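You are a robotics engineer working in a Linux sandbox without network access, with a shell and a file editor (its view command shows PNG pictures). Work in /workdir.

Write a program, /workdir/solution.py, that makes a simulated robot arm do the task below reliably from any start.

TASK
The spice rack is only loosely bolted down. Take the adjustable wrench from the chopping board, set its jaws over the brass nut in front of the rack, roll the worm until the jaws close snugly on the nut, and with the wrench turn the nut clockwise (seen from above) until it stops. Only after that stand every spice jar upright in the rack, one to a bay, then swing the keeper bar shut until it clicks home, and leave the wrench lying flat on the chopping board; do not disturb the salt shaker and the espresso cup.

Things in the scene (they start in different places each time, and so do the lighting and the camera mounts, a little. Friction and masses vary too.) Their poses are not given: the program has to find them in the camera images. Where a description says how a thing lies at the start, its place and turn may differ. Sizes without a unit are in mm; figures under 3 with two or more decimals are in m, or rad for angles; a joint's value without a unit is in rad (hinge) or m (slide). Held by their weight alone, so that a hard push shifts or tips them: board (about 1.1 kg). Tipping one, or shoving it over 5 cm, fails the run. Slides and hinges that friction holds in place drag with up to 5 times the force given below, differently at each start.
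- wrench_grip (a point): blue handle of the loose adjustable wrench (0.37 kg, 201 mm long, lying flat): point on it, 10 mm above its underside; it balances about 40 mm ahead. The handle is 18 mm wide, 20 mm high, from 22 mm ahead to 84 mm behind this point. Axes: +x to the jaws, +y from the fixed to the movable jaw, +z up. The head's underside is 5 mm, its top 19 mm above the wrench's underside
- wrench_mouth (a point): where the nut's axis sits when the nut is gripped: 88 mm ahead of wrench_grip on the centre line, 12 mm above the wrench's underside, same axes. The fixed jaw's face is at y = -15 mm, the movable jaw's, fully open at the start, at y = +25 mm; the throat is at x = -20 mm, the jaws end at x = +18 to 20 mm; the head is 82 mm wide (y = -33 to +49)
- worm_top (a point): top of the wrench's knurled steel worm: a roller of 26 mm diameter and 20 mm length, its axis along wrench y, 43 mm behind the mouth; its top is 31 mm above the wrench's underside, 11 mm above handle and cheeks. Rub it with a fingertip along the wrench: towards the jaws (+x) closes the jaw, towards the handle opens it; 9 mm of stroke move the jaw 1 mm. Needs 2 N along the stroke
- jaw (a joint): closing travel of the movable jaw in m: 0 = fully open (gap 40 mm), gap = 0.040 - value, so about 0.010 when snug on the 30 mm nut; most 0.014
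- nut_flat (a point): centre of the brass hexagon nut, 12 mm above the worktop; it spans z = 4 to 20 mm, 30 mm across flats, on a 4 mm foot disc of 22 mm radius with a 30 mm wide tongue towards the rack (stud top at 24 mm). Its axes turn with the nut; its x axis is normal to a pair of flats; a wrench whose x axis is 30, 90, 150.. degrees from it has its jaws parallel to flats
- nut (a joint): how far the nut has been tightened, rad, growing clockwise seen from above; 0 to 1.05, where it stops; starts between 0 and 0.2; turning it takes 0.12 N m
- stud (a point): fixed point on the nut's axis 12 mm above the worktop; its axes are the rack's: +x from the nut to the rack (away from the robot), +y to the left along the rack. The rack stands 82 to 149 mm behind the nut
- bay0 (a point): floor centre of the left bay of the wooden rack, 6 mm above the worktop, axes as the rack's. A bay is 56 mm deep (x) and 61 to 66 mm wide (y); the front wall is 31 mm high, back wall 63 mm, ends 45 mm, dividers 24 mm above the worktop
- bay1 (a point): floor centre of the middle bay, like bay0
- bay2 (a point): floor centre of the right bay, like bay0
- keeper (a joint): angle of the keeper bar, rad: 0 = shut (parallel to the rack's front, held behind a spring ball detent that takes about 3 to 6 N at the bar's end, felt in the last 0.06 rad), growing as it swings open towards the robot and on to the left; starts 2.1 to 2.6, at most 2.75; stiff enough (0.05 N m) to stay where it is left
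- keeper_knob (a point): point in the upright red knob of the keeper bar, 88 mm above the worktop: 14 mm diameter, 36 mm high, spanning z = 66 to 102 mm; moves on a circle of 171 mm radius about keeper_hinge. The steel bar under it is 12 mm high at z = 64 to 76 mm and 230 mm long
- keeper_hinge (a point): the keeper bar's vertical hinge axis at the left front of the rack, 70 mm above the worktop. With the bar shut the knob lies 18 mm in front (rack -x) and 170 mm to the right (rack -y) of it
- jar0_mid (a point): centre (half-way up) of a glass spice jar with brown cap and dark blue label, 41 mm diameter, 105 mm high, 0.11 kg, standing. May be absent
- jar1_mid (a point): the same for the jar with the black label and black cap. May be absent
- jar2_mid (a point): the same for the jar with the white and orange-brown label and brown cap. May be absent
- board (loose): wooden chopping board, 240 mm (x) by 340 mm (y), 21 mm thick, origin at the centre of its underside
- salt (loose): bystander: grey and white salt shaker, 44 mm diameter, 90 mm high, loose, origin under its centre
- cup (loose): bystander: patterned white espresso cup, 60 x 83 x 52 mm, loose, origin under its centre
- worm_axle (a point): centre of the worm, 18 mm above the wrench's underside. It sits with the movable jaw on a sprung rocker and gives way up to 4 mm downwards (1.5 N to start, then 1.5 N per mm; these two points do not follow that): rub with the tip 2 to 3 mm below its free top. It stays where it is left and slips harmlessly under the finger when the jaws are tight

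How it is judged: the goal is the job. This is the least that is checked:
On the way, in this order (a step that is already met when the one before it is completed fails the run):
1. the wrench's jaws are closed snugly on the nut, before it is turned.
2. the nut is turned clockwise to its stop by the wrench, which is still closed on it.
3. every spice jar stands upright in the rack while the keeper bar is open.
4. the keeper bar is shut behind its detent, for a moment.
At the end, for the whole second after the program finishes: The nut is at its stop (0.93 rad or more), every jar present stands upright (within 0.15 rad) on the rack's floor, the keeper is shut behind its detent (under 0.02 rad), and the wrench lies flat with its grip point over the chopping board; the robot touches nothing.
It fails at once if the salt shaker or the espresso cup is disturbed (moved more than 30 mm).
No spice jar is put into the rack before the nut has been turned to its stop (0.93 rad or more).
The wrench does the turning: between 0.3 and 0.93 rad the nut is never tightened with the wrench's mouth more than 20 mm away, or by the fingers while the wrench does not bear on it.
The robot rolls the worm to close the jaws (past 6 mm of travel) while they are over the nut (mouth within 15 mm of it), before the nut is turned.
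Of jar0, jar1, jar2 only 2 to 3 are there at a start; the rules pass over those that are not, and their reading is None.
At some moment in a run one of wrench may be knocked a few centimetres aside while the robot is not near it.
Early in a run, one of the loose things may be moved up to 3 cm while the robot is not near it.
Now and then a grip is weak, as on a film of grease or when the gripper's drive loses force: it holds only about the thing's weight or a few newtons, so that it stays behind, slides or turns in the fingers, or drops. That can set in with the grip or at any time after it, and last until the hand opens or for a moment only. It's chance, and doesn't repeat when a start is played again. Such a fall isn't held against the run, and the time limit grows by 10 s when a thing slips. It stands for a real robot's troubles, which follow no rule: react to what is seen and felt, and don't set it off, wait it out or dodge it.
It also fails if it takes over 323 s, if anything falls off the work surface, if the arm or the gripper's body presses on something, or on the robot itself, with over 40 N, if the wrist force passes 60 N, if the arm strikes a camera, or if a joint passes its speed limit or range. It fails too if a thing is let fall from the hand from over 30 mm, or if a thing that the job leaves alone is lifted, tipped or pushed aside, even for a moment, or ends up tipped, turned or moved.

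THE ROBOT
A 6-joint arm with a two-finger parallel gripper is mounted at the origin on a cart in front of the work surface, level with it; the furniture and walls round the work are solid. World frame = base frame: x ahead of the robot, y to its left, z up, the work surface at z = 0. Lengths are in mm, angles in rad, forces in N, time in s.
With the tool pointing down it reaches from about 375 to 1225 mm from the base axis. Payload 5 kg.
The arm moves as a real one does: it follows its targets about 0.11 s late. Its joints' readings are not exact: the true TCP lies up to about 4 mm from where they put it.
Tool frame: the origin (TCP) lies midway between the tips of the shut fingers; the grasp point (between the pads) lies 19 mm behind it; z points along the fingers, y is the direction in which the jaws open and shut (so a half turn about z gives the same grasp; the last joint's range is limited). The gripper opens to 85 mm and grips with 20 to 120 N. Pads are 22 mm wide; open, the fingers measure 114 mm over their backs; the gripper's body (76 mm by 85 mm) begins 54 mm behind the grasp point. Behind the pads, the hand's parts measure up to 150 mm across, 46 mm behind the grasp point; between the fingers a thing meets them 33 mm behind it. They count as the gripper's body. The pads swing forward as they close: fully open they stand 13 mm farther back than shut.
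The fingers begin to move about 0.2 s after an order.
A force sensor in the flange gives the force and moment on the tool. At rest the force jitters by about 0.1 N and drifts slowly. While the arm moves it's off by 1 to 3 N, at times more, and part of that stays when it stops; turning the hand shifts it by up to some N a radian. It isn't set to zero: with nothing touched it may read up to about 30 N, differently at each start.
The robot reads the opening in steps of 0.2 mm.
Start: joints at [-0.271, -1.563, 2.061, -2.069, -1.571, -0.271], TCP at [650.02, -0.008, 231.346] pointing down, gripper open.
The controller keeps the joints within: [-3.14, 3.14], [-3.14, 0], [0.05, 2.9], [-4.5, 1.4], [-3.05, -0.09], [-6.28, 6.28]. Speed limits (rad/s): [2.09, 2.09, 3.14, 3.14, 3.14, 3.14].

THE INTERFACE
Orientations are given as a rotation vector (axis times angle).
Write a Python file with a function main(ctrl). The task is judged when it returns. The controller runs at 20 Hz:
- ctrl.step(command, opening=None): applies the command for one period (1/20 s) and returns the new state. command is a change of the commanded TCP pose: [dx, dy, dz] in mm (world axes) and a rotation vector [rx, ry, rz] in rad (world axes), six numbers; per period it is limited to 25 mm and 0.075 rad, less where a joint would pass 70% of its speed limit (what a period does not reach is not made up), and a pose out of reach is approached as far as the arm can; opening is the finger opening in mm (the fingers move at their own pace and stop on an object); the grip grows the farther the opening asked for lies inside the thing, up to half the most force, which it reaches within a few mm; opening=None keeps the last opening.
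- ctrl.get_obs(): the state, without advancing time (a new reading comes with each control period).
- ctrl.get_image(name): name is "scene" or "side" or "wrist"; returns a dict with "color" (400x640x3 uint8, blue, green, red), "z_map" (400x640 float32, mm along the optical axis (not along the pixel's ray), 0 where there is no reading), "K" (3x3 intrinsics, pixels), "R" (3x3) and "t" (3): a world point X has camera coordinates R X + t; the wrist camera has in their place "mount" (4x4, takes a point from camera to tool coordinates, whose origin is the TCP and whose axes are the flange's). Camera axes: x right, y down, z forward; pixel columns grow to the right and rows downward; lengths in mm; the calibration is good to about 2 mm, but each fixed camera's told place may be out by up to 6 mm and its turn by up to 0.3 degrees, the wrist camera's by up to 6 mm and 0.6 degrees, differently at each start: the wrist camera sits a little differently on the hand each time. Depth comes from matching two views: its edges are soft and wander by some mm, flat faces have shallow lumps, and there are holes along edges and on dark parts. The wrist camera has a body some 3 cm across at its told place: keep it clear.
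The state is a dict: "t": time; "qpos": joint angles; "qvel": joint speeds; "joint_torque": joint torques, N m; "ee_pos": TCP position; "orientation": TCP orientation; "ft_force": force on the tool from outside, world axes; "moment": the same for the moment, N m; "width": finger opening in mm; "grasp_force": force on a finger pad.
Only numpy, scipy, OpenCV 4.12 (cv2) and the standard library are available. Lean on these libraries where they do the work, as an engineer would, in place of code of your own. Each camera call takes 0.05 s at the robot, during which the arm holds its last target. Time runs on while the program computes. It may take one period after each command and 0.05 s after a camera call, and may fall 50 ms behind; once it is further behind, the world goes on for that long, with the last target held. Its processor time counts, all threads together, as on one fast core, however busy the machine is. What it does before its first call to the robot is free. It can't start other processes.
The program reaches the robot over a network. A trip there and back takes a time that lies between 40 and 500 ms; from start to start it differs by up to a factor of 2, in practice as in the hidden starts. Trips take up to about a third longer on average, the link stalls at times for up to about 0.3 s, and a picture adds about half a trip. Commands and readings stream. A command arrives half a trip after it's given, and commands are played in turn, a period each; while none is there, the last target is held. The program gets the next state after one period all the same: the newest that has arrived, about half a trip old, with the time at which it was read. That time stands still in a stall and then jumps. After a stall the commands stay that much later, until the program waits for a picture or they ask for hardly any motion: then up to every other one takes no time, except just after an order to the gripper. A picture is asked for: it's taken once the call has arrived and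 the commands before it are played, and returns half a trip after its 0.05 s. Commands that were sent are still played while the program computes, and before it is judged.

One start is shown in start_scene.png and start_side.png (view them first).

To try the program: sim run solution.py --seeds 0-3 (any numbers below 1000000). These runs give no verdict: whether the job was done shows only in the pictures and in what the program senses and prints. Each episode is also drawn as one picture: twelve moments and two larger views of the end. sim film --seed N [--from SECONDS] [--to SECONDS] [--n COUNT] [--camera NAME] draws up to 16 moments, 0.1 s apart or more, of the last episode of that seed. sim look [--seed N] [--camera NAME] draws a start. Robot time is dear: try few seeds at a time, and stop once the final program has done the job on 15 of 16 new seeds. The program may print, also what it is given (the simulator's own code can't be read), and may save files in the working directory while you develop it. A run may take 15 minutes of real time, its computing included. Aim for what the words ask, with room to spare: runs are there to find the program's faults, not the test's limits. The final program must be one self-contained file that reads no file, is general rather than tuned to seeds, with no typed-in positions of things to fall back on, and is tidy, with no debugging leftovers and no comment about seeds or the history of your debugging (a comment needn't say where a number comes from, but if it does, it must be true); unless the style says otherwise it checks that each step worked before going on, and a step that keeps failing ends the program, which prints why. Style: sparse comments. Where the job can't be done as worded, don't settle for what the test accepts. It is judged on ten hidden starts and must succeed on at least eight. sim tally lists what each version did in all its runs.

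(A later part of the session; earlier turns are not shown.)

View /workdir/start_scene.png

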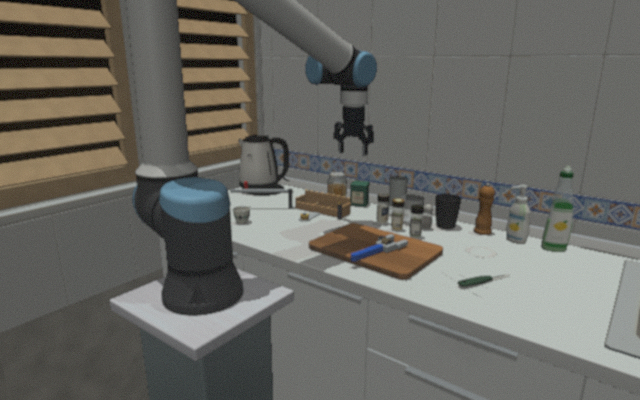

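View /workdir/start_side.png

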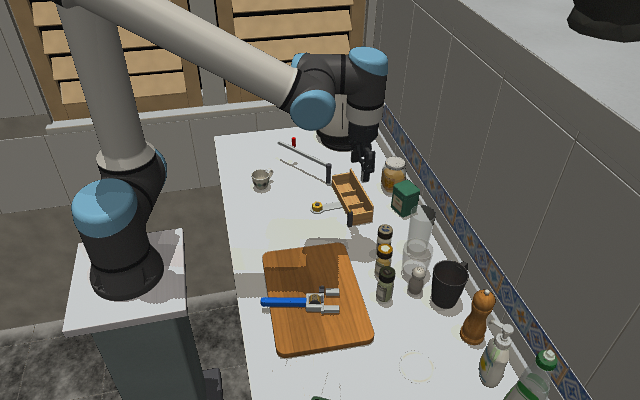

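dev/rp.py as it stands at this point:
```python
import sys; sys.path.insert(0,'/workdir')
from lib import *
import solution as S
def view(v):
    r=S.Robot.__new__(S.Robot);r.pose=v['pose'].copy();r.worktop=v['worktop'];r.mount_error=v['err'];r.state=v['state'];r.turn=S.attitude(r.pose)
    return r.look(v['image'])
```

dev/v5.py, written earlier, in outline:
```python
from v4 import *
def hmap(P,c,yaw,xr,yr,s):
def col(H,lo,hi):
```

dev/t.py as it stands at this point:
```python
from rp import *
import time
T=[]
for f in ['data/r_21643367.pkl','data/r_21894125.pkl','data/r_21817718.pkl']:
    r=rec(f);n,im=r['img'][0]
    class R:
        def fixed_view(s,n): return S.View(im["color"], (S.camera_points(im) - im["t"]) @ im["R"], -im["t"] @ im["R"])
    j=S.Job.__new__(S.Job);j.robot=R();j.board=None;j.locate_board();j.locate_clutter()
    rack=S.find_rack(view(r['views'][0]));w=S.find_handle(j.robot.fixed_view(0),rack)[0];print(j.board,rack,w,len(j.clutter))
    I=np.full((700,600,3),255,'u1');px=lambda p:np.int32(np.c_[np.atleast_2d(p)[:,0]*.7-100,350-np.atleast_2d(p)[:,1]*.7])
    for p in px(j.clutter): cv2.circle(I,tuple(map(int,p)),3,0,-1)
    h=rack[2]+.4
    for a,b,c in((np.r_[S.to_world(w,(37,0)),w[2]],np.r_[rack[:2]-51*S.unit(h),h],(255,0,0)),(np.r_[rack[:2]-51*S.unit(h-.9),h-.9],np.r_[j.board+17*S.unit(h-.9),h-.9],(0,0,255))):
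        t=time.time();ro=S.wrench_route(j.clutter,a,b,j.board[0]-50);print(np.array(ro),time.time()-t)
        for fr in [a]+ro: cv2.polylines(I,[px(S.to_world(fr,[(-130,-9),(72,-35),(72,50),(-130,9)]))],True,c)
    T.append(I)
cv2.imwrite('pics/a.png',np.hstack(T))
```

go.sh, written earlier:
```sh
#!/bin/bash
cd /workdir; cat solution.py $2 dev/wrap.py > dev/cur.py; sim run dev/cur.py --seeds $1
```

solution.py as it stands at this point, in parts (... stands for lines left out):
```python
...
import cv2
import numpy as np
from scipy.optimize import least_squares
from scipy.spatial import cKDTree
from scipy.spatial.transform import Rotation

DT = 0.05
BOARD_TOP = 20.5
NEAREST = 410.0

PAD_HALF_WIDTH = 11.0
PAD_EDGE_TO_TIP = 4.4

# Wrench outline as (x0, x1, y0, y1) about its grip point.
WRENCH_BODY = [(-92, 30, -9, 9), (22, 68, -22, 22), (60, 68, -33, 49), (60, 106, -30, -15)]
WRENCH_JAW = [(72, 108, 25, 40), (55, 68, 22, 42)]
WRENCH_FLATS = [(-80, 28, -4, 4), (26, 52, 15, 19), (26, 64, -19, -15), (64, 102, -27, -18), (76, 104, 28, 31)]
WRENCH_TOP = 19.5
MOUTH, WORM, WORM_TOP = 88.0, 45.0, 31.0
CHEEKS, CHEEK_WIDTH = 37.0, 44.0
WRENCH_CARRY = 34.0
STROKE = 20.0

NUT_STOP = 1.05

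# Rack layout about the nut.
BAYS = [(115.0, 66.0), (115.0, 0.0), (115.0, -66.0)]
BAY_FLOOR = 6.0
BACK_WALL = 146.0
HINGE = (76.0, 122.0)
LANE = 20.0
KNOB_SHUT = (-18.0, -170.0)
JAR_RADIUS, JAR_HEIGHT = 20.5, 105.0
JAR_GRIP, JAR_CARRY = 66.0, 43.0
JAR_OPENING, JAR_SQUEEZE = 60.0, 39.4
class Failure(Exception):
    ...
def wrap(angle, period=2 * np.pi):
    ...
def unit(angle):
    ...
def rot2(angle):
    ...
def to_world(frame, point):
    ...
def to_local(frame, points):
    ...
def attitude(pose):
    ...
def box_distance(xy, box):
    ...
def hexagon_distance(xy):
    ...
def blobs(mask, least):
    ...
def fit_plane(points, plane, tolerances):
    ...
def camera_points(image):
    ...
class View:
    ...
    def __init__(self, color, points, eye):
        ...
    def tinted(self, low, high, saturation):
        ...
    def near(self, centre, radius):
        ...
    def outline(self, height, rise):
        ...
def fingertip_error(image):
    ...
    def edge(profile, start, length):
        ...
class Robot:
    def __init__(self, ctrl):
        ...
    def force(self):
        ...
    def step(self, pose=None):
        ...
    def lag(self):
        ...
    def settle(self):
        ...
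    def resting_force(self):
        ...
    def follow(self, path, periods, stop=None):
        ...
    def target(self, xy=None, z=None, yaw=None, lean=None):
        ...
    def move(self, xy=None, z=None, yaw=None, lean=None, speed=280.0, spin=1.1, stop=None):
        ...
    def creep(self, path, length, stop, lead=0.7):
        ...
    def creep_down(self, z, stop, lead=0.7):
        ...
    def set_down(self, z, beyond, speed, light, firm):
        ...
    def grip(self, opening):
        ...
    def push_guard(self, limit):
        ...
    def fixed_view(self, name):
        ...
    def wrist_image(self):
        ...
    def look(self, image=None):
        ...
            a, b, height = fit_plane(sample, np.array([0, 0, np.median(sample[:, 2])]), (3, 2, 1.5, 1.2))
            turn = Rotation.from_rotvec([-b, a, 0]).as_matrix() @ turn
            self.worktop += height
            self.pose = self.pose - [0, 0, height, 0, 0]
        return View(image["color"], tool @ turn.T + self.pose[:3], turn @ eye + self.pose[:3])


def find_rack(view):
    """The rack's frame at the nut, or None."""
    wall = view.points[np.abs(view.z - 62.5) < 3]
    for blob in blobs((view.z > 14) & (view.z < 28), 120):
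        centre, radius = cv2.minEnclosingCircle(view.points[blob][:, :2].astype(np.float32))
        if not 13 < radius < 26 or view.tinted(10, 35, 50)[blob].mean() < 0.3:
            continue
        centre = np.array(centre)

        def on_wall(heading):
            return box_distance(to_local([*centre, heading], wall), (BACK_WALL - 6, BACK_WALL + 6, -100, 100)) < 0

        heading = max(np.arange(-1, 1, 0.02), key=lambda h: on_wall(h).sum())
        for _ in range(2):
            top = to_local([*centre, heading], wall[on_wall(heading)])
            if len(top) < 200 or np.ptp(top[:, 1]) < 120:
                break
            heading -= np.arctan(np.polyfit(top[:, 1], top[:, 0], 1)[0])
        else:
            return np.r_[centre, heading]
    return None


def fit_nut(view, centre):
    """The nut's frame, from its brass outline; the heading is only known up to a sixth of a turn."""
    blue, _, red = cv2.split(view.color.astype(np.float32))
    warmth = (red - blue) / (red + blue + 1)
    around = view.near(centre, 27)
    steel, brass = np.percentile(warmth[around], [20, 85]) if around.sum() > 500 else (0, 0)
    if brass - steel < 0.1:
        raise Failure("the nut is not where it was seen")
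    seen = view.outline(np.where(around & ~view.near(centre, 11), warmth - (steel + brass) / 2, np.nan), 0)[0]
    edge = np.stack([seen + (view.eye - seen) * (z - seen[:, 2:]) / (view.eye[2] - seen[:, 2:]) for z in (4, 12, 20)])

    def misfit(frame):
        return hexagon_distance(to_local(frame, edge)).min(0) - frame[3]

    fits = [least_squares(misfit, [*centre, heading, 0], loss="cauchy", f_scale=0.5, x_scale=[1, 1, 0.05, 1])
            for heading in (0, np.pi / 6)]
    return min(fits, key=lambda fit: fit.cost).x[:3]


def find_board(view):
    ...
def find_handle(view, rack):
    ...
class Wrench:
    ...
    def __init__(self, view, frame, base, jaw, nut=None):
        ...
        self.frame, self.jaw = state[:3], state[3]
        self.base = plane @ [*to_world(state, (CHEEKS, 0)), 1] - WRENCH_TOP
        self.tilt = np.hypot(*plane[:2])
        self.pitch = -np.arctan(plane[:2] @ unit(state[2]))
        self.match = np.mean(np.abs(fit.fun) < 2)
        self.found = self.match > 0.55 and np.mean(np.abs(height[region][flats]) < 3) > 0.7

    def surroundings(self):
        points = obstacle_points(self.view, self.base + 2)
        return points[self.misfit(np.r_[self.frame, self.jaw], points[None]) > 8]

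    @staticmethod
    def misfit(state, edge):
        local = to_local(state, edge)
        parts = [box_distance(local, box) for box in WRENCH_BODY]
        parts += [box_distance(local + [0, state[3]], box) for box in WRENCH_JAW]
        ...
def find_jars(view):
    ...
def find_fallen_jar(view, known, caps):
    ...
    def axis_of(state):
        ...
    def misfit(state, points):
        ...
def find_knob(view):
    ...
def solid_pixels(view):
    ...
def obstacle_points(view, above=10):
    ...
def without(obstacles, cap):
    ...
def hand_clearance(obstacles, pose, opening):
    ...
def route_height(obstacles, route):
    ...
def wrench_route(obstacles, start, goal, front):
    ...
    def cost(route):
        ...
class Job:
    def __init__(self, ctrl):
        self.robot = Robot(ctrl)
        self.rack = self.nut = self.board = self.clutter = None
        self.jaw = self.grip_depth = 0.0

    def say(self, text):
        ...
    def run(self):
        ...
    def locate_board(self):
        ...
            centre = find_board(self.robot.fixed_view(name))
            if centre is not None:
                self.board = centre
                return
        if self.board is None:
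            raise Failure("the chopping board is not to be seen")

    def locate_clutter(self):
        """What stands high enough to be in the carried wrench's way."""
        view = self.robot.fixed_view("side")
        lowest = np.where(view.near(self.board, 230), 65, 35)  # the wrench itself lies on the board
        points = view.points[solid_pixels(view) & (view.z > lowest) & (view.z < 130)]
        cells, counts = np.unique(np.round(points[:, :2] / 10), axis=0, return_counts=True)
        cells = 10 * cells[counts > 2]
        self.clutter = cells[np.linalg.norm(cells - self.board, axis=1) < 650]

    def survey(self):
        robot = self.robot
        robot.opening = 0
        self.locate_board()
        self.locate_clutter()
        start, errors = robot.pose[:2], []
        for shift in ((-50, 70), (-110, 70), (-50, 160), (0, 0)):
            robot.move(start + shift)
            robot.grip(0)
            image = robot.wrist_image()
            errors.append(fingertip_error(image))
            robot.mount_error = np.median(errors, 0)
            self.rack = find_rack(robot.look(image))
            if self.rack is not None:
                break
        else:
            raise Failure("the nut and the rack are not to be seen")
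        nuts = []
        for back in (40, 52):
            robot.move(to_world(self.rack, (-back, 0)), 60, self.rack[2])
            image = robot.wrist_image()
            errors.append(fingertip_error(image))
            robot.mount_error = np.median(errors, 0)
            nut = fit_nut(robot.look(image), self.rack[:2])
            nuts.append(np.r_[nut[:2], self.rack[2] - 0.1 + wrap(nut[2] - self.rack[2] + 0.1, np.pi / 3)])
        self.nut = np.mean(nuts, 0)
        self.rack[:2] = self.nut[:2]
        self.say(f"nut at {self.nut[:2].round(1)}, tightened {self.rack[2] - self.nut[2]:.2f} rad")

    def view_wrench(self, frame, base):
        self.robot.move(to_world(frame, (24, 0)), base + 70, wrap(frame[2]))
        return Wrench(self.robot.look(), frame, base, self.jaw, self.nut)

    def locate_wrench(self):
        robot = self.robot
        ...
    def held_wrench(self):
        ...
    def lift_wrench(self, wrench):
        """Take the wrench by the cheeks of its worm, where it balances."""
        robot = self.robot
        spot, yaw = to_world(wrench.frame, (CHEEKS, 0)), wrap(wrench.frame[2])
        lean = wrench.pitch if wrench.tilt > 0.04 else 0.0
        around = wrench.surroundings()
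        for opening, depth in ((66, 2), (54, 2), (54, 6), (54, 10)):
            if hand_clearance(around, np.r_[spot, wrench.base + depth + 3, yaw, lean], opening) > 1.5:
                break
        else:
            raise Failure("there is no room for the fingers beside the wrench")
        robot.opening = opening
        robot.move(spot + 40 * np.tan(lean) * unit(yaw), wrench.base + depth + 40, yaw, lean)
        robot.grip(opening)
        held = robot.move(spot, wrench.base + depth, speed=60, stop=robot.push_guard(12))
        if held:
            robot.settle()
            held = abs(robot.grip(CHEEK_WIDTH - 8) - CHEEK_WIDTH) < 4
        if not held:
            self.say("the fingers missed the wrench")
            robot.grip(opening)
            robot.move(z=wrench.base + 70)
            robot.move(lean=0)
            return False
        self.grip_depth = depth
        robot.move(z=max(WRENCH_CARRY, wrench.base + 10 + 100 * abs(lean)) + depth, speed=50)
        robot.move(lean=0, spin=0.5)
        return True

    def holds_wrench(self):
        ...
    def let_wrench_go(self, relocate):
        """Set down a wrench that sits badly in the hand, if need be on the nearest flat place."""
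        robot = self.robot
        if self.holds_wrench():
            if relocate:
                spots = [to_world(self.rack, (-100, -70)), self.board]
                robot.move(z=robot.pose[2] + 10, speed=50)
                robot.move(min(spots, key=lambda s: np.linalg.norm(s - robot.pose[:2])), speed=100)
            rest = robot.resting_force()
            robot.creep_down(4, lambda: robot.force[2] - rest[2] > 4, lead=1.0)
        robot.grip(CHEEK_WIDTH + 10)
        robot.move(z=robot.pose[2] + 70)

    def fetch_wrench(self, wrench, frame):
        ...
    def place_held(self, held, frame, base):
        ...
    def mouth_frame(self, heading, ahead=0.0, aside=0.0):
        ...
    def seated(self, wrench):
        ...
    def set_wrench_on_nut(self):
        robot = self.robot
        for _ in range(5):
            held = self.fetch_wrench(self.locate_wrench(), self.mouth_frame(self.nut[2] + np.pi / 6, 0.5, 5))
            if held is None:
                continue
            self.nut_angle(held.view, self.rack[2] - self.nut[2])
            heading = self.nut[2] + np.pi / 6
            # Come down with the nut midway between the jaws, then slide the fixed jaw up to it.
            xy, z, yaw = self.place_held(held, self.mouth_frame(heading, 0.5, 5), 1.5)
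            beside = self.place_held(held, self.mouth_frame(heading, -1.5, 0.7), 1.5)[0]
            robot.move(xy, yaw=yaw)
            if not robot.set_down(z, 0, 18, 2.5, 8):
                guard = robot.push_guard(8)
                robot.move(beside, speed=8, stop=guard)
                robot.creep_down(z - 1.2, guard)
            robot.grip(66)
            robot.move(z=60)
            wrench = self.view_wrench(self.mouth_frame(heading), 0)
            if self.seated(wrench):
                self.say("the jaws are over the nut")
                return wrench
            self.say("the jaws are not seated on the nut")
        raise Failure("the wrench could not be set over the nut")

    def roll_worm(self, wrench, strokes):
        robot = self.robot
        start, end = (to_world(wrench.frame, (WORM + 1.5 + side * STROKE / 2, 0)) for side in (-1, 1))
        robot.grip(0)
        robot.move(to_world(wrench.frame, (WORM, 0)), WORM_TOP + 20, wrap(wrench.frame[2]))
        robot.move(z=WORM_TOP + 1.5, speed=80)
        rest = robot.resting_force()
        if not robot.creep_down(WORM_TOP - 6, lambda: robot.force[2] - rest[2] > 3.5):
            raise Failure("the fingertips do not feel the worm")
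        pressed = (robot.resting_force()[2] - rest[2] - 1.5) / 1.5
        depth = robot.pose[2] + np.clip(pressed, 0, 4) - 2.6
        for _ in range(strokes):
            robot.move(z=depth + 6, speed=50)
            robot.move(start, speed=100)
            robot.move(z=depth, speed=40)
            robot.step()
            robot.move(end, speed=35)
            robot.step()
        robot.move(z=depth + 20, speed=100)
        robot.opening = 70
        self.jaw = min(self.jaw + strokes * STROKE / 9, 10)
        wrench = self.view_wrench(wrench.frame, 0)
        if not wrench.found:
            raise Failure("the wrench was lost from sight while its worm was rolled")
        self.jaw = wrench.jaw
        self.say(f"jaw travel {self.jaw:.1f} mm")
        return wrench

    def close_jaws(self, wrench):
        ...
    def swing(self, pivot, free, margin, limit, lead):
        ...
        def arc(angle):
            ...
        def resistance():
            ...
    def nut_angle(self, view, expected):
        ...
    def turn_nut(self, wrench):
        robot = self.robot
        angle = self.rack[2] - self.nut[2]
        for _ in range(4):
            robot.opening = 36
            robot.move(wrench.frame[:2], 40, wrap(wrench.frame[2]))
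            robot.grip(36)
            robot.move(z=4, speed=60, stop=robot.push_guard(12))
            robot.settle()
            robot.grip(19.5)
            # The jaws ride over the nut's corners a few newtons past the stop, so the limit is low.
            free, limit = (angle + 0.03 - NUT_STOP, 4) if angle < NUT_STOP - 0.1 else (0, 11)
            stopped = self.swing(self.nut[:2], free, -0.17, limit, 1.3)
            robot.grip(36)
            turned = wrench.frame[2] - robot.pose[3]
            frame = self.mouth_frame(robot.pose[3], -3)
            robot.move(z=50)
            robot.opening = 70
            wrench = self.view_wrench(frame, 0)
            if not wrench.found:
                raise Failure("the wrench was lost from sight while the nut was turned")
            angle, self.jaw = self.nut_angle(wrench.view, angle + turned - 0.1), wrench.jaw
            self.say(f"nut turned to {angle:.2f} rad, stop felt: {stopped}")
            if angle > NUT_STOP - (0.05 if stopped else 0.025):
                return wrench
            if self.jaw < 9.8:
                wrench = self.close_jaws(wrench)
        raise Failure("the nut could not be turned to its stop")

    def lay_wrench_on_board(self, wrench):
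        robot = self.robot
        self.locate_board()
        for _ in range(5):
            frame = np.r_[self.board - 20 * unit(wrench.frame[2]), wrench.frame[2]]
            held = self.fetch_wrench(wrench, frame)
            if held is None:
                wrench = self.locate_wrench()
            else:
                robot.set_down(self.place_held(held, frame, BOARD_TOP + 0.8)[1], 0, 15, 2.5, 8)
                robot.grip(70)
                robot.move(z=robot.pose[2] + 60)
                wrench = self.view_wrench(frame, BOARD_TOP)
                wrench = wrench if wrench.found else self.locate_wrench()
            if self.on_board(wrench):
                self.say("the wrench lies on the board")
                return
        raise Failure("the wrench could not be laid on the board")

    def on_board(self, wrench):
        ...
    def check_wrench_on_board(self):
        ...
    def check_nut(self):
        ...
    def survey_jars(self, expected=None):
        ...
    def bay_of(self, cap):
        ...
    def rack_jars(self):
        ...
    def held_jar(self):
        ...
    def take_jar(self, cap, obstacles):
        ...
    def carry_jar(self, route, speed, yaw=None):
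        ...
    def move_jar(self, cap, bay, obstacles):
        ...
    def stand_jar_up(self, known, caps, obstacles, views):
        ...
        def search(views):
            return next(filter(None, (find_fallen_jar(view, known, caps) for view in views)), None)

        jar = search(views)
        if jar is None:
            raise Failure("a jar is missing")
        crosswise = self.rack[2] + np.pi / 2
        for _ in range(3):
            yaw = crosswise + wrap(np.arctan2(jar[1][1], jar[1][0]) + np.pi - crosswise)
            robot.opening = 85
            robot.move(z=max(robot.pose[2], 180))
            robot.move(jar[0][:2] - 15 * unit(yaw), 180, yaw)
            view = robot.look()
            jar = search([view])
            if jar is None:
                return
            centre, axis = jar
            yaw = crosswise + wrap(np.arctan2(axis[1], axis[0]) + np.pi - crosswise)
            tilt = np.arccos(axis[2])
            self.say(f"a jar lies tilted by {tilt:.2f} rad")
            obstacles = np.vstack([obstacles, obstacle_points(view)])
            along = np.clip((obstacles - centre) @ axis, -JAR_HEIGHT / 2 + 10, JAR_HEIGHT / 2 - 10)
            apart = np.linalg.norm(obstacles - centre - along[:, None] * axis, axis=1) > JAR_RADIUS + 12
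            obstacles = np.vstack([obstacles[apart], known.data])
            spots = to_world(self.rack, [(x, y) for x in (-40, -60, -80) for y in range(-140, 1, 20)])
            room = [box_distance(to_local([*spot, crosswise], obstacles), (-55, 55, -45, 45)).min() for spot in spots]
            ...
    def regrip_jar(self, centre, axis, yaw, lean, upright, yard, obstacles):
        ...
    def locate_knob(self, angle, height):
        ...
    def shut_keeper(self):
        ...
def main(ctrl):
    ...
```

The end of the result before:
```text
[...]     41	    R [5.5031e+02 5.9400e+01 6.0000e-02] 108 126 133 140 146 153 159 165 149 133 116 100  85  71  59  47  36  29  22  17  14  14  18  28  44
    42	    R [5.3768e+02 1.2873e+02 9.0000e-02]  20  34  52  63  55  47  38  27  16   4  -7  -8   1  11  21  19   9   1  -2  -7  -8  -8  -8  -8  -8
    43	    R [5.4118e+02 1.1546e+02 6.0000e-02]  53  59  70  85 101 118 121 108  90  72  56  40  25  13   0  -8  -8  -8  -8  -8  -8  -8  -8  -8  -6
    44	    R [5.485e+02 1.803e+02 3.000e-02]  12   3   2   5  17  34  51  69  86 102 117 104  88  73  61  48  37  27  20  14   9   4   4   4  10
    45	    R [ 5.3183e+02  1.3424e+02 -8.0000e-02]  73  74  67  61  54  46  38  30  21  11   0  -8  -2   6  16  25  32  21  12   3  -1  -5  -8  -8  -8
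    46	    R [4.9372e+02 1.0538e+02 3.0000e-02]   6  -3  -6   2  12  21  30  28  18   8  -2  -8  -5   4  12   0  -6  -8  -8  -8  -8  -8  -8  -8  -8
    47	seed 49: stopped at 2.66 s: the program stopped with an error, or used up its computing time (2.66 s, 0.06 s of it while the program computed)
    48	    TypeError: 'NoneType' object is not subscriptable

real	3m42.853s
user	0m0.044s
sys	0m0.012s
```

```bash
cd /workdir; cat > dev/x_stat.py <<'E'

def _run(j):
    r=j.robot;r.opening=0
    r.move([600,70]);r.grip(0);im=r.wrist_image();r.mount_error=fingertip_error(im);rack=find_rack(r.look(im));print('rack',rack)
    r.opening=85
    r.move([580,150],270,speed=400);print(find_rack(r.look()))
    r.move(to_world(rack,(-100,0)),270);v=r.look()
Job.run=_run
E
rm data/r_2[01][0-5]*.pkl; dev/go.sh 10,13,14,34 dev/x_stat.py | grep -v peaks
```

```text
seed 10: ran (5.15 s, 0.12 s of it while the program computed)
  printed:
    rack [ 5.61074341e+02  1.54184845e+02 -7.23522989e-02]
    [ 5.61704895e+02  1.53563797e+02 -7.23398802e-02]
       3.6 s  done
    /workdir/data/r_22439318.pkl
seed 13: ran (4.18 s, 0.13 s of it while the program computed)
  printed:
    rack None
    None
    Traceback (most recent call last):
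      File "/workdir/dev/cur.py", line 1163, in main
        try:_main(C())
            ~~~~~^^^^^
      File "/workdir/dev/cur.py", line 1122, in main
        job.run()
        ~~~~~~~^^
      File "/workdir/dev/cur.py", line 1132, in _run
        r.move(to_world(rack,(-100,0)),270);v=r.look()
               ~~~~~~~~^^^^^^^^^^^^^^^
      File "/workdir/dev/cur.py", line 62, in to_world
        return np.asarray(frame[:2]) + np.asarray(point, float) @ rot2(frame[2]).T
                          ~~~~~^^^^
    TypeError: 'NoneType' object is not subscriptable
    
    /workdir/data/r_22438643.pkl
seed 14: ran (4.4 s, 0.28 s of it while the program computed)
  printed:
    rack None
    None
    Traceback (most recent call last):
      File "/workdir/dev/cur.py", line 1163, in main
        try:_main(C())
            ~~~~~^^^^^
      File "/workdir/dev/cur.py", line 1122, in main
        job.run()
        ~~~~~~~^^
      File "/workdir/dev/cur.py", line 1132, in _run
        r.move(to_world(rack,(-100,0)),270);v=r.look()
               ~~~~~~~~^^^^^^^^^^^^^^^
      File "/workdir/dev/cur.py", line 62, in to_world
        return np.asarray(frame[:2]) + np.asarray(point, float) @ rot2(frame[2]).T
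                          ~~~~~^^^^
    TypeError: 'NoneType' object is not subscriptable
    
    /workdir/data/r_22438855.pkl
seed 34: ran (5.63 s, 0.12 s of it while the program computed)
  printed:
    rack [4.73530396e+02 1.52314243e+01 2.71838224e-02]
    [4.72257446e+02 1.79852009e+01 2.51202390e-02]
       4.1 s  done
    /workdir/data/r_22439391.pkl
seed 10 drawn, picture: /workdir/pics/film_70_10.png
seed 13 drawn, picture: /workdir/pics/film_70_13.png
seed 14 drawn, picture: /workdir/pics/film_70_14.png
seed 34 drawn, picture: /workdir/pics/film_70_34.png
4 run
```

```bash
cd /workdir; cat > dev/t.py <<'E'
from rp import *
from v5 import hmap,col
T=[];U=[]
for f in ['22438643','22438855','22439391','22439318']:
    r=rec('data/r_%s.pkl'%f);v=view(r['views'][0]);T.append(np.vstack([v.color,hm(v.points,0,80)]))
    for blob in S.blobs((v.z>14)&(v.z<28),120):
        c,rad=cv2.minEnclosingCircle(v.points[blob][:,:2].astype('f'));print(f,np.array(c),rad,blob.sum(),v.tinted(10,35,50)[blob].mean())
    if len(r['views'])>2:
        v=view(r['views'][2]);ob=S.obstacle_points(v);U.append(np.hstack([v.color,hm(v.points,0,80)]));m=(ob[:,0]<430)&(abs(ob[:,1]-r['views'][2]['pose'][1])<90);print(ob[m][::max(m.sum()//8,1)],m.sum())
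cv2.imwrite('pics/a.png',np.hstack(T[:3]));cv2.imwrite('pics/b.png',np.vstack(U))
E
python3 dev/t.py; wc solution.py
```

View /workdir/pics/a.png

View /workdir/pics/b.png

```text
22438643 [ 462.62 -204.92] 123.56672668457031 16935 0.9995276055506348
22438643 [693.05  80.42] 107.02176666259766 3499 0.9891397542154902
22438643 [581.11  82.54] 17.50954818725586 855 0.8222222222222222
22438643 [379.62 319.13] 27.527267456054688 355 0.0
22438643 [633.69 -94.52] 24.337318420410156 320 0.0
22438643 [ 657.63 -164.02] 29.000438690185547 222 0.0
22438643 [669.29 198.43] 18.44689178466797 162 0.10493827160493827
22438643 [651.55 -23.56] 11.224214553833008 115 0.05217391304347826
22438855 [ 511.39 -185.53] 139.5692596435547 27456 0.993844696969697
22438855 [709.95  30.27] 108.69974517822266 2610 0.9363984674329502
22438855 [601.26  28.07] 16.68112564086914 863 0.8215527230590962
22438855 [409.33 376.3 ] 44.03028106689453 623 0.0
22438855 [400.38 367.87] 20.76557731628418 581 0.0
22438855 [ 686.09 -139.04] 23.182815551757812 461 0.0
22439391 [ 442.38 -200.25] 117.02686309814453 15969 0.9864737929738869
22439391 [576.74  19.83] 102.66725158691406 2492 0.9791332263242376
22439391 [603.93  24.02] 107.87322235107422 614 0.9153094462540716
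22439391 [ 643.72 -179.47] 22.691802978515625 473 0.0
22439391 [473.53  15.23] 17.315404891967773 389 0.8483290488431876
22439391 [704.54 -84.19] 26.726062774658203 349 0.03151862464183381
22439391 [547.56  87.08] 42.59248733520508 153 0.9150326797385621
[[ 97.08  11.09  10.07]
 [ 91.63  28.4   10.8 ]
 [ 91.52 -33.49  10.16]
 [ 92.03 -30.66  14.09]
 [ 97.87 -15.23  23.98]
 [ 94.97  11.16  24.22]
 [ 90.66  25.64  22.83]
 [ 92.92 -24.88  24.87]
 [ 92.4   -5.44  30.75]] 174
22439318 [ 467.95 -192.66] 106.60804748535156 15540 0.9797940797940798
22439318 [666.84 160.24] 118.20410919189453 3305 0.9609682299546142
22439318 [561.08 154.18] 18.496952056884766 832 0.8581730769230769
22439318 [ 373.03 -268.95] 39.826847076416016 794 0.9534005037783375
22439318 [ 624.47 -210.03] 22.243375778198242 518 0.25868725868725867
22439318 [401.17 328.5 ] 31.105846405029297 466 0.0
22439318 [ 707.77 -110.27] 23.49793815612793 381 0.2782152230971129
22439318 [613.71 -80.39] 23.76150894165039 282 0.02127659574468085
22439318 [371.47 337.76] 12.04340934753418 231 0.0
[] 0
 1125  5831 50794 solution.py
```

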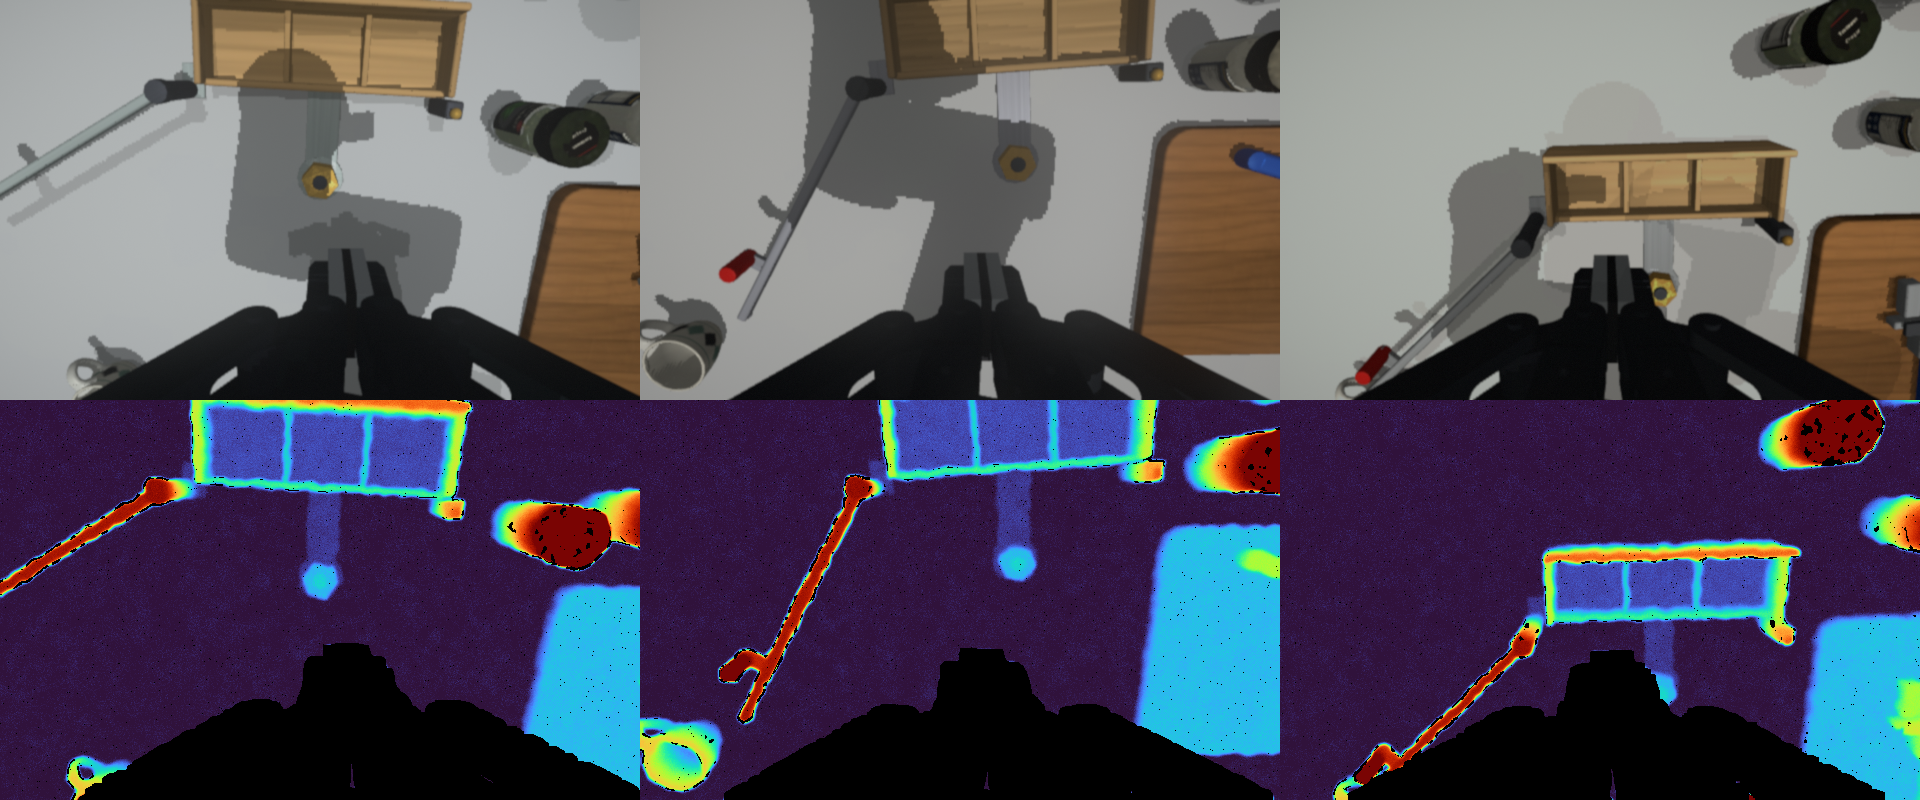

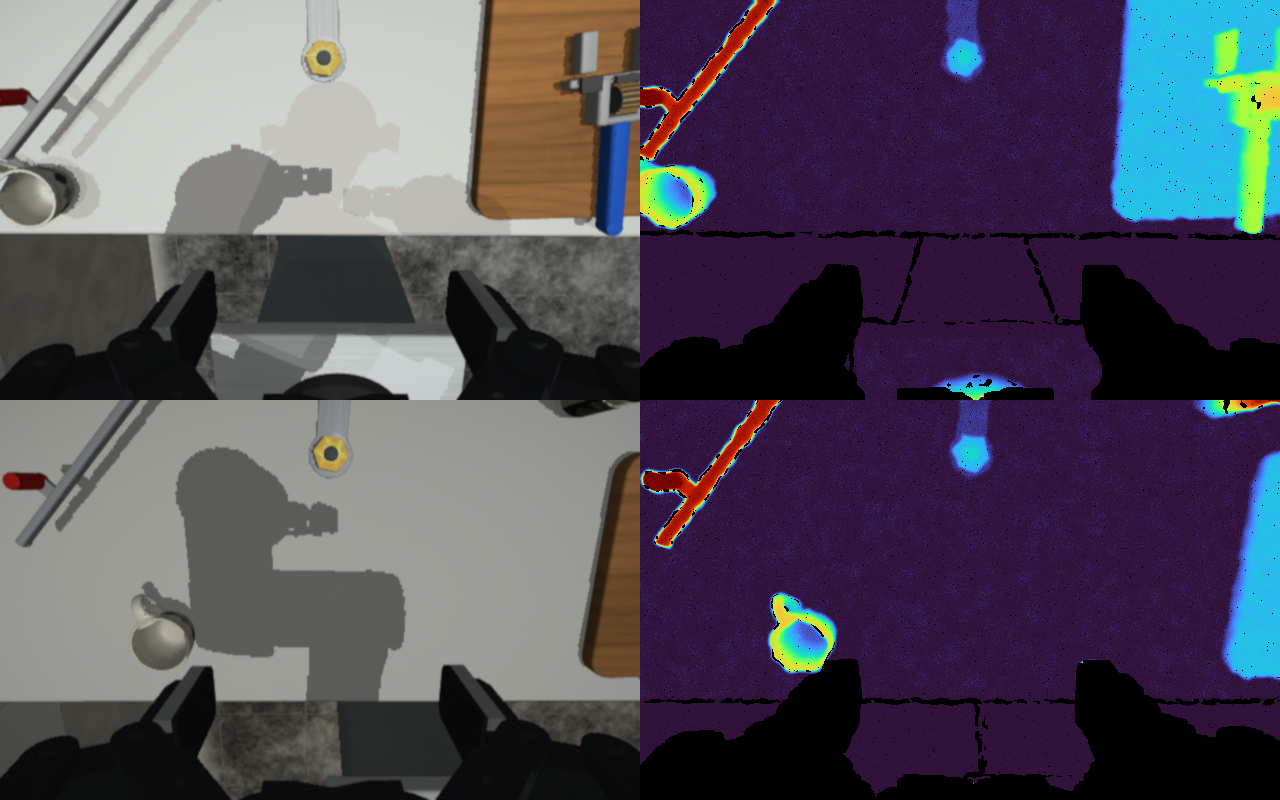

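```bash
cd /workdir; python3 - <<'E'
s=open('solution.py').read()
def rep(a,b):
    global s
    assert s.count(a)==1,(s.count(a),a);s=s.replace(a,b)
def sec(a,b,new):
    global s
    i=s.index(a);j=s.index(b,i);s=s[:i]+new+s[j:]
sec("def find_rack","def fit_nut",'''def find_nut(view):
    """Rough centre of the nut, or None."""
    for blob in blobs((view.z > 14) & (view.z < 28), 150):
        centre, radius = cv2.minEnclosingCircle(view.points[blob][:, :2].astype(np.float32))
        free_standing = (view.near(centre, 35) & (view.z > 33)).sum() < 20
        if 13 < radius < 26 and free_standing and view.tinted(10, 35, 50)[blob].mean() > 0.45:
            return np.array(centre)
    return None


def fit_rack(view, nut):
    """The rack's frame at the nut, from the top of its back wall."""
    wall = view.points[np.abs(view.z - 62.5) < 3]

    def on_wall(heading):
        return box_distance(to_local([*nut, heading], wall), (BACK_WALL - 6, BACK_WALL + 6, -95, 95)) < 0

    heading = max(np.arange(-1, 1, 0.02), key=lambda h: on_wall(h).sum())
    for _ in range(3):
        top = to_local([*nut, heading], wall[on_wall(heading)])
        if len(top) < 200 or np.ptp(top[:, 1]) < 150:
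            raise Failure("the rack is not to be seen behind the nut")
        heading -= np.arctan(np.polyfit(top[:, 1], top[:, 0], 1)[0])
    return np.r_[nut, heading]


''')
sec("    def locate_clutter","    def view_wrench",'''    def note_clutter(self, view):
        """Remember, on a 10 mm grid, what stands high enough to be in the carried wrench's way."""
        lowest = np.where(view.near(self.board, 230), 65, 35)  # the wrench itself lies on the board
        points = view.points[solid_pixels(view) & (view.z > lowest) & (view.z < 130) & view.near(self.board, 650)]
        cells, counts = np.unique(np.round(points[:, :2] / 10), axis=0, return_counts=True)
        self.clutter = np.vstack([self.clutter, 10 * cells[counts > 2]])

    def survey(self):
        robot = self.robot
        robot.opening = 0
        self.locate_board()
        self.note_clutter(robot.fixed_view("side"))
        robot.grip(0)
        start, errors = robot.pose[:2], []

        def calibrated_look():
            image = robot.wrist_image()
            errors.append(fingertip_error(image))
            robot.mount_error = np.median(errors, 0)
            return robot.look(image)

        for shift in ((-80, 90), (-160, 90), (-80, 230), (0, 90)):
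            robot.move(start + shift)
            centre = find_nut(calibrated_look())
            if centre is not None:
                break
        else:
            raise Failure("the nut is not to be seen")
        for back in (40, 52):
            robot.move(centre - [back, 0], 130 if robot.pose[2] > 130 else 60)
            robot.move(z=60)
            nut = fit_nut(calibrated_look(), centre)
            centre = nut[:2]
        robot.move(z=130)
        robot.move(centre + [80, 0], 200)
        view = robot.look()
        self.note_clutter(view)
        self.rack = fit_rack(view, centre)
        angle = 0.1 + wrap(self.rack[2] - nut[2] - 0.1, np.pi / 3)
        self.nut = np.r_[centre, self.rack[2] - angle]
        self.say(f"nut at {centre.round(1)}, tightened {angle:.2f} rad")

    def choose_flats(self, current=None, wrench=None):
        """The wrench's angle to the nut that leaves its handle room for the whole turn."""
        robot = self.robot
        robot.opening = 85
        robot.move(z=max(robot.pose[2], 130))
        robot.move((max(self.nut[0] - 100, NEAREST), self.nut[1]), 260, 0)
        points = obstacle_points(robot.look())
        points = points[np.abs(np.linalg.norm(points[:, :2] - self.nut[:2], axis=1) - 145) < 110][::2]
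        if wrench:
            points = wrench.exclude(points)
        room = {}
        for flats in (np.pi / 6, np.pi / 2):
            gaps = [40]
            for heading in flats + np.linspace(self.nut[2], self.rack[2] - NUT_STOP - 0.08, 20):
                frame = self.mouth_frame(heading, -1)
                gaps.append(box_distance(to_local(frame, points), WRENCH_BODY[0]).min(initial=40))
                gaps.append(hand_clearance(points, np.r_[to_world(frame, (TURN_GRIP, 0)), 4, heading, 0], 30) + 5)
            room[flats] = min(gaps)
        self.say("room for the handle: %.0f mm in front, %.0f mm to the right" % tuple(room.values()))
        flats = current if current and room[current] > 2 else max(room, key=room.get)
        if room[flats] < 0:
            raise Failure("there is no room to swing the wrench")
        return flats

''')
rep("self.rack = self.nut = self.board = self.clutter = None","self.rack = self.nut = self.board = None\n        self.clutter = np.empty((0, 2))")
rep('''    def surroundings(self):
        points = obstacle_points(self.view, self.base + 2)
        return points[self.misfit(np.r_[self.frame, self.jaw], points[None]) > 8]
''','''    def exclude(self, points):
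        return points[self.misfit(np.r_[self.frame, self.jaw], points[None]) > 10]
''')
rep("wrench.surroundings()","wrench.exclude(obstacle_points(wrench.view, wrench.base + 2))")
rep('''        for _ in range(5):
            held = self.fetch_wrench(self.locate_wrench(), self.mouth_frame(self.nut[2] + np.pi / 6, 0.5, 5))''','''        flats = self.choose_flats()
        for _ in range(5):
            held = self.fetch_wrench(self.locate_wrench(), self.mouth_frame(self.nut[2] + flats, 0.5, 5))''')
rep("heading = self.nut[2] + np.pi / 6","heading = self.nut[2] + flats")
rep('''            if self.seated(wrench):
                self.say("the jaws are over the nut")
                return wrench
            self.say("the jaws are not seated on the nut")
''','''            if not self.seated(wrench):
                self.say("the jaws are not seated on the nut")
                continue
            # The cup or the board may have been moved meanwhile.
            chosen, flats = flats, self.choose_flats(flats, wrench)
            if flats == chosen:
                self.say("the jaws are over the nut")
                return wrench
''')
rep('''        robot.grip(0)
        robot.move(to_world(wrench.frame, (WORM, 0)), WORM_TOP + 20, wrap(wrench.frame[2]))
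''','''        robot.opening = 0
        robot.move(to_world(wrench.frame, (WORM, 0)), min(robot.pose[2], 130), wrap(wrench.frame[2]))
        robot.move(z=WORM_TOP + 20)
        robot.grip(0)
''')
rep("CHEEKS, CHEEK_WIDTH = 37.0, 44.0","CHEEKS, CHEEK_WIDTH = 37.0, 44.0\nTURN_GRIP = 4.0")
rep("wrench.frame[:2], 40,","to_world(wrench.frame, (TURN_GRIP, 0)), 40,")
s=s.replace("robot.opening = 36","robot.opening = 30").replace("robot.grip(36)","robot.grip(30)")
rep("spots = [to_world(self.rack, (-100, -70)), self.board]","spots = [np.maximum(to_world(self.rack, (-100, -70)), (NEAREST, -np.inf)), self.board]")
rep('''            room = [box_distance(to_local([*spot''','''            spots[:, 0] = np.maximum(spots[:, 0], NEAREST)
            room = [box_distance(to_local([*spot''')
rep("NEAREST = 410.0","NEAREST = 410.0  # least x for hand positions that can be chosen freely")
rep('''        for back in (40, 52):
            robot.move(centre - [back, 0], 130 if robot.pose[2] > 130 else 60)
            robot.move(z=60)
''','''        robot.move(centre - [40, 0], 130)
        for back in (40, 52):
            robot.move(centre - [back, 0], 60)
''')
open('solution.py','w').write(s)
E
grep -E '^\s*(def|class) ' solution.py | sort | uniq -d; wc -l solution.py
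cat > dev/x_stat.py <<'E'

def main(ctrl):
    j=Job(ctrl);j.say=lambda t:print('R',t)
    try: j.survey();j.choose_flats()
    except Failure as f: print('R FAIL',f)
E
cat solution.py dev/x_stat.py > dev/cur.py; time sim run dev/cur.py --seeds 11,12,14,15,22,26,27,31,34,36,39,46,48,49,30,33 | grep -E '^ *R |Error|^seed.*(ran|stopped)'
```

```text
    def __init__(self, ctrl):
1165 solution.py
seed 11: ran (10.95 s, 0.34 s of it while the program computed)
    R nut at [511.1 157.1], tightened 0.16 rad
    R room for the handle: 11 mm in front, -9 mm to the right
seed 12: ran (10.36 s, 0.29 s of it while the program computed)
    R nut at [516.2 242.6], tightened 0.18 rad
    R room for the handle: -9 mm in front, 40 mm to the right
seed 14: ran (11.39 s, 0.12 s of it while the program computed)
    R nut at [601.4  26.1], tightened 0.18 rad
    R room for the handle: 40 mm in front, -9 mm to the right
seed 15: ran (10.46 s, 0.05 s of it while the program computed)
    R nut at [534.4 208.6], tightened 0.12 rad
    R room for the handle: -9 mm in front, 38 mm to the right
seed 22: ran (10.67 s, 0.08 s of it while the program computed)
    R nut at [588.3  96.3], tightened 0.11 rad
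    R room for the handle: 40 mm in front, -9 mm to the right
seed 26: ran (10.39 s, 0.15 s of it while the program computed)
    R nut at [578.5  38.6], tightened 0.05 rad
    R room for the handle: 40 mm in front, -9 mm to the right
seed 27: ran (10.15 s, 0.13 s of it while the program computed)
    R nut at [561.8 108.7], tightened 0.18 rad
    R room for the handle: 40 mm in front, 3 mm to the right
seed 31: ran (11.44 s, 0.45 s of it while the program computed)
    R nut at [550.3 158.6], tightened 0.14 rad
    R room for the handle: 40 mm in front, 40 mm to the right
seed 34: ran (10.09 s, 0.06 s of it while the program computed)
    R nut at [471.2  17. ], tightened 0.17 rad
    R room for the handle: 40 mm in front, -9 mm to the right
seed 36: ran (10.16 s, 0.07 s of it while the program computed)
    R nut at [547.8 186.9], tightened 0.08 rad
    R room for the handle: -9 mm in front, 11 mm to the right
seed 39: ran (10.03 s, 0.15 s of it while the program computed)
    R nut at [498.8 150.7], tightened 0.10 rad
    R room for the handle: -2 mm in front, 7 mm to the right
seed 46: ran (10.65 s, 0.06 s of it while the program computed)
    R nut at [546.4 179.5], tightened 0.14 rad
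    R room for the handle: 7 mm in front, 7 mm to the right
seed 48: ran (10.65 s, 0.13 s of it while the program computed)
    R nut at [489.8 100.8], tightened 0.06 rad
    R room for the handle: 40 mm in front, -9 mm to the right
seed 49: ran (10.23 s, 0.08 s of it while the program computed)
    R nut at [572.4  49.4], tightened 0.14 rad
    R room for the handle: 2 mm in front, -9 mm to the right
seed 30: ran (10.85 s, 0.16 s of it while the program computed)
    R nut at [591.7  63.2], tightened 0.19 rad
    R room for the handle: 14 mm in front, -9 mm to the right
seed 33: ran (10.62 s, 0.17 s of it while the program computed)
    R nut at [541.8 187.9], tightened 0.05 rad
    R room for the handle: -9 mm in front, 40 mm to the right

real	2m58.474s
user	0m0.052s
sys	0m0.001s
```

```bash
cd /workdir; python3 - <<'E'
s=open('solution.py').read()
def rep(a,b):
    global s
    assert s.count(a)==1,(s.count(a),a);s=s.replace(a,b)
rep("self.place_held(held, self.mouth_frame(heading, 0.5, 5), 1.5)","self.place_held(held, self.mouth_frame(heading - 0.04, 0.5, 5), 1.5)")
rep("beside = self.place_held(held, self.mouth_frame(heading, -1.5, 0.7), 1.5)[0]","beside, _, square = self.place_held(held, self.mouth_frame(heading, -1.5, 0.7), 1.5)")
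rep("robot.move(beside, speed=8, stop=guard)","robot.move(beside, yaw=square, speed=8, stop=guard)")
open('solution.py','w').write(s)
E
time dev/go.sh 34,49,12,39 | grep -v '^ *W '
```

```text
seed 34: ran (156.8 s, 1.21 s of it while the program computed)
  peaks (forces smoothed over 0.04 s; joint_speed as a share of its limit): {'wrist_N': 29.12, 'joint_speed': 0.46}
  printed:
       7.3 s  nut at [471.1  17. ], tightened 0.17 rad
       8.8 s  room for the handle: 40 mm in front, -9 mm to the right
      30.0 s  room for the handle: 40 mm in front, -9 mm to the right
      30.0 s  the jaws are over the nut
      46.1 s  jaw travel 11.4 mm
      56.3 s  nut turned to 1.05 rad, stop felt: True
      70.3 s  the wrench lies on the board
      72.6 s  nut at 1.05 rad
      80.3 s  0 of 2 jars in the rack
     101.2 s  1 of 2 jars in the rack
     127.0 s  2 of 2 jars in the rack
     149.6 s  keeper at -0.000 rad, stop felt: True
     155.1 s  done
    /workdir/data/r_23060600.pkl
seed 49: ran (172.97 s, 1.12 s of it while the program computed)
  peaks (forces smoothed over 0.04 s; joint_speed as a share of its limit): {'wrist_N': 18.57, 'joint_speed': 0.42}
  printed:
       7.1 s  nut at [572.5  49.4], tightened 0.14 rad
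       8.8 s  room for the handle: 2 mm in front, -9 mm to the right
      30.9 s  room for the handle: 10 mm in front, -9 mm to the right
      30.9 s  the jaws are over the nut
      47.7 s  jaw travel 10.8 mm
      58.9 s  nut turned to 1.06 rad, stop felt: True
      72.6 s  the wrench lies on the board
      74.8 s  nut at 1.06 rad
      81.3 s  0 of 3 jars in the rack
     102.8 s  1 of 3 jars in the rack
     122.8 s  2 of 3 jars in the rack
     141.2 s  3 of 3 jars in the rack
     165.0 s  keeper at 0.005 rad, stop felt: True
     171.4 s  done
    /workdir/data/r_23093797.pkl
seed 12: ran (182.69 s, 1.05 s of it while the program computed)
  peaks (forces smoothed over 0.04 s; joint_speed as a share of its limit): {'wrist_N': 21.81, 'joint_speed': 0.42}
  printed:
       7.3 s  nut at [516.2 242.7], tightened 0.17 rad
       9.0 s  room for the handle: -9 mm in front, 40 mm to the right
      33.6 s  room for the handle: -9 mm in front, 40 mm to the right
      33.6 s  the jaws are over the nut
      50.3 s  jaw travel 10.8 mm
      60.8 s  nut turned to 1.06 rad, stop felt: True
      75.3 s  the wrench lies on the board
      78.3 s  nut at 1.06 rad
      86.8 s  0 of 3 jars in the rack
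     109.2 s  1 of 3 jars in the rack
     131.9 s  2 of 3 jars in the rack
     152.0 s  3 of 3 jars in the rack
     175.9 s  keeper at 0.001 rad, stop felt: True
     181.1 s  done
    /workdir/data/r_23099887.pkl
seed 39: ran (187.18 s, 0.78 s of it while the program computed)
  peaks (forces smoothed over 0.04 s; joint_speed as a share of its limit): {'wrist_N': 25.32, 'joint_speed': 0.42}
  printed:
       7.2 s  nut at [498.7 150.7], tightened 0.10 rad
       8.9 s  room for the handle: -2 mm in front, 7 mm to the right
      34.3 s  room for the handle: -1 mm in front, 9 mm to the right
      34.3 s  the jaws are over the nut
      52.2 s  jaw travel 11.1 mm
      63.0 s  nut turned to 1.06 rad, stop felt: True
      67.5 s  the wrench has slipped
      84.1 s  the wrench lies on the board
      86.6 s  nut at 1.06 rad
      94.1 s  0 of 3 jars in the rack
     115.8 s  1 of 3 jars in the rack
     136.4 s  2 of 3 jars in the rack
     155.2 s  3 of 3 jars in the rack
     180.9 s  keeper at 0.003 rad, stop felt: True
     185.6 s  done
    /workdir/data/r_23139039.pkl
seed 12 drawn, picture: /workdir/pics/film_90_12.png
seed 34 drawn, picture: /workdir/pics/film_90_34.png
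seed 39 drawn, picture: /workdir/pics/film_90_39.png
seed 49 drawn, picture: /workdir/pics/film_90_49.png
4 run

real	7m14.970s
user	0m0.085s
sys	0m0.028s
```

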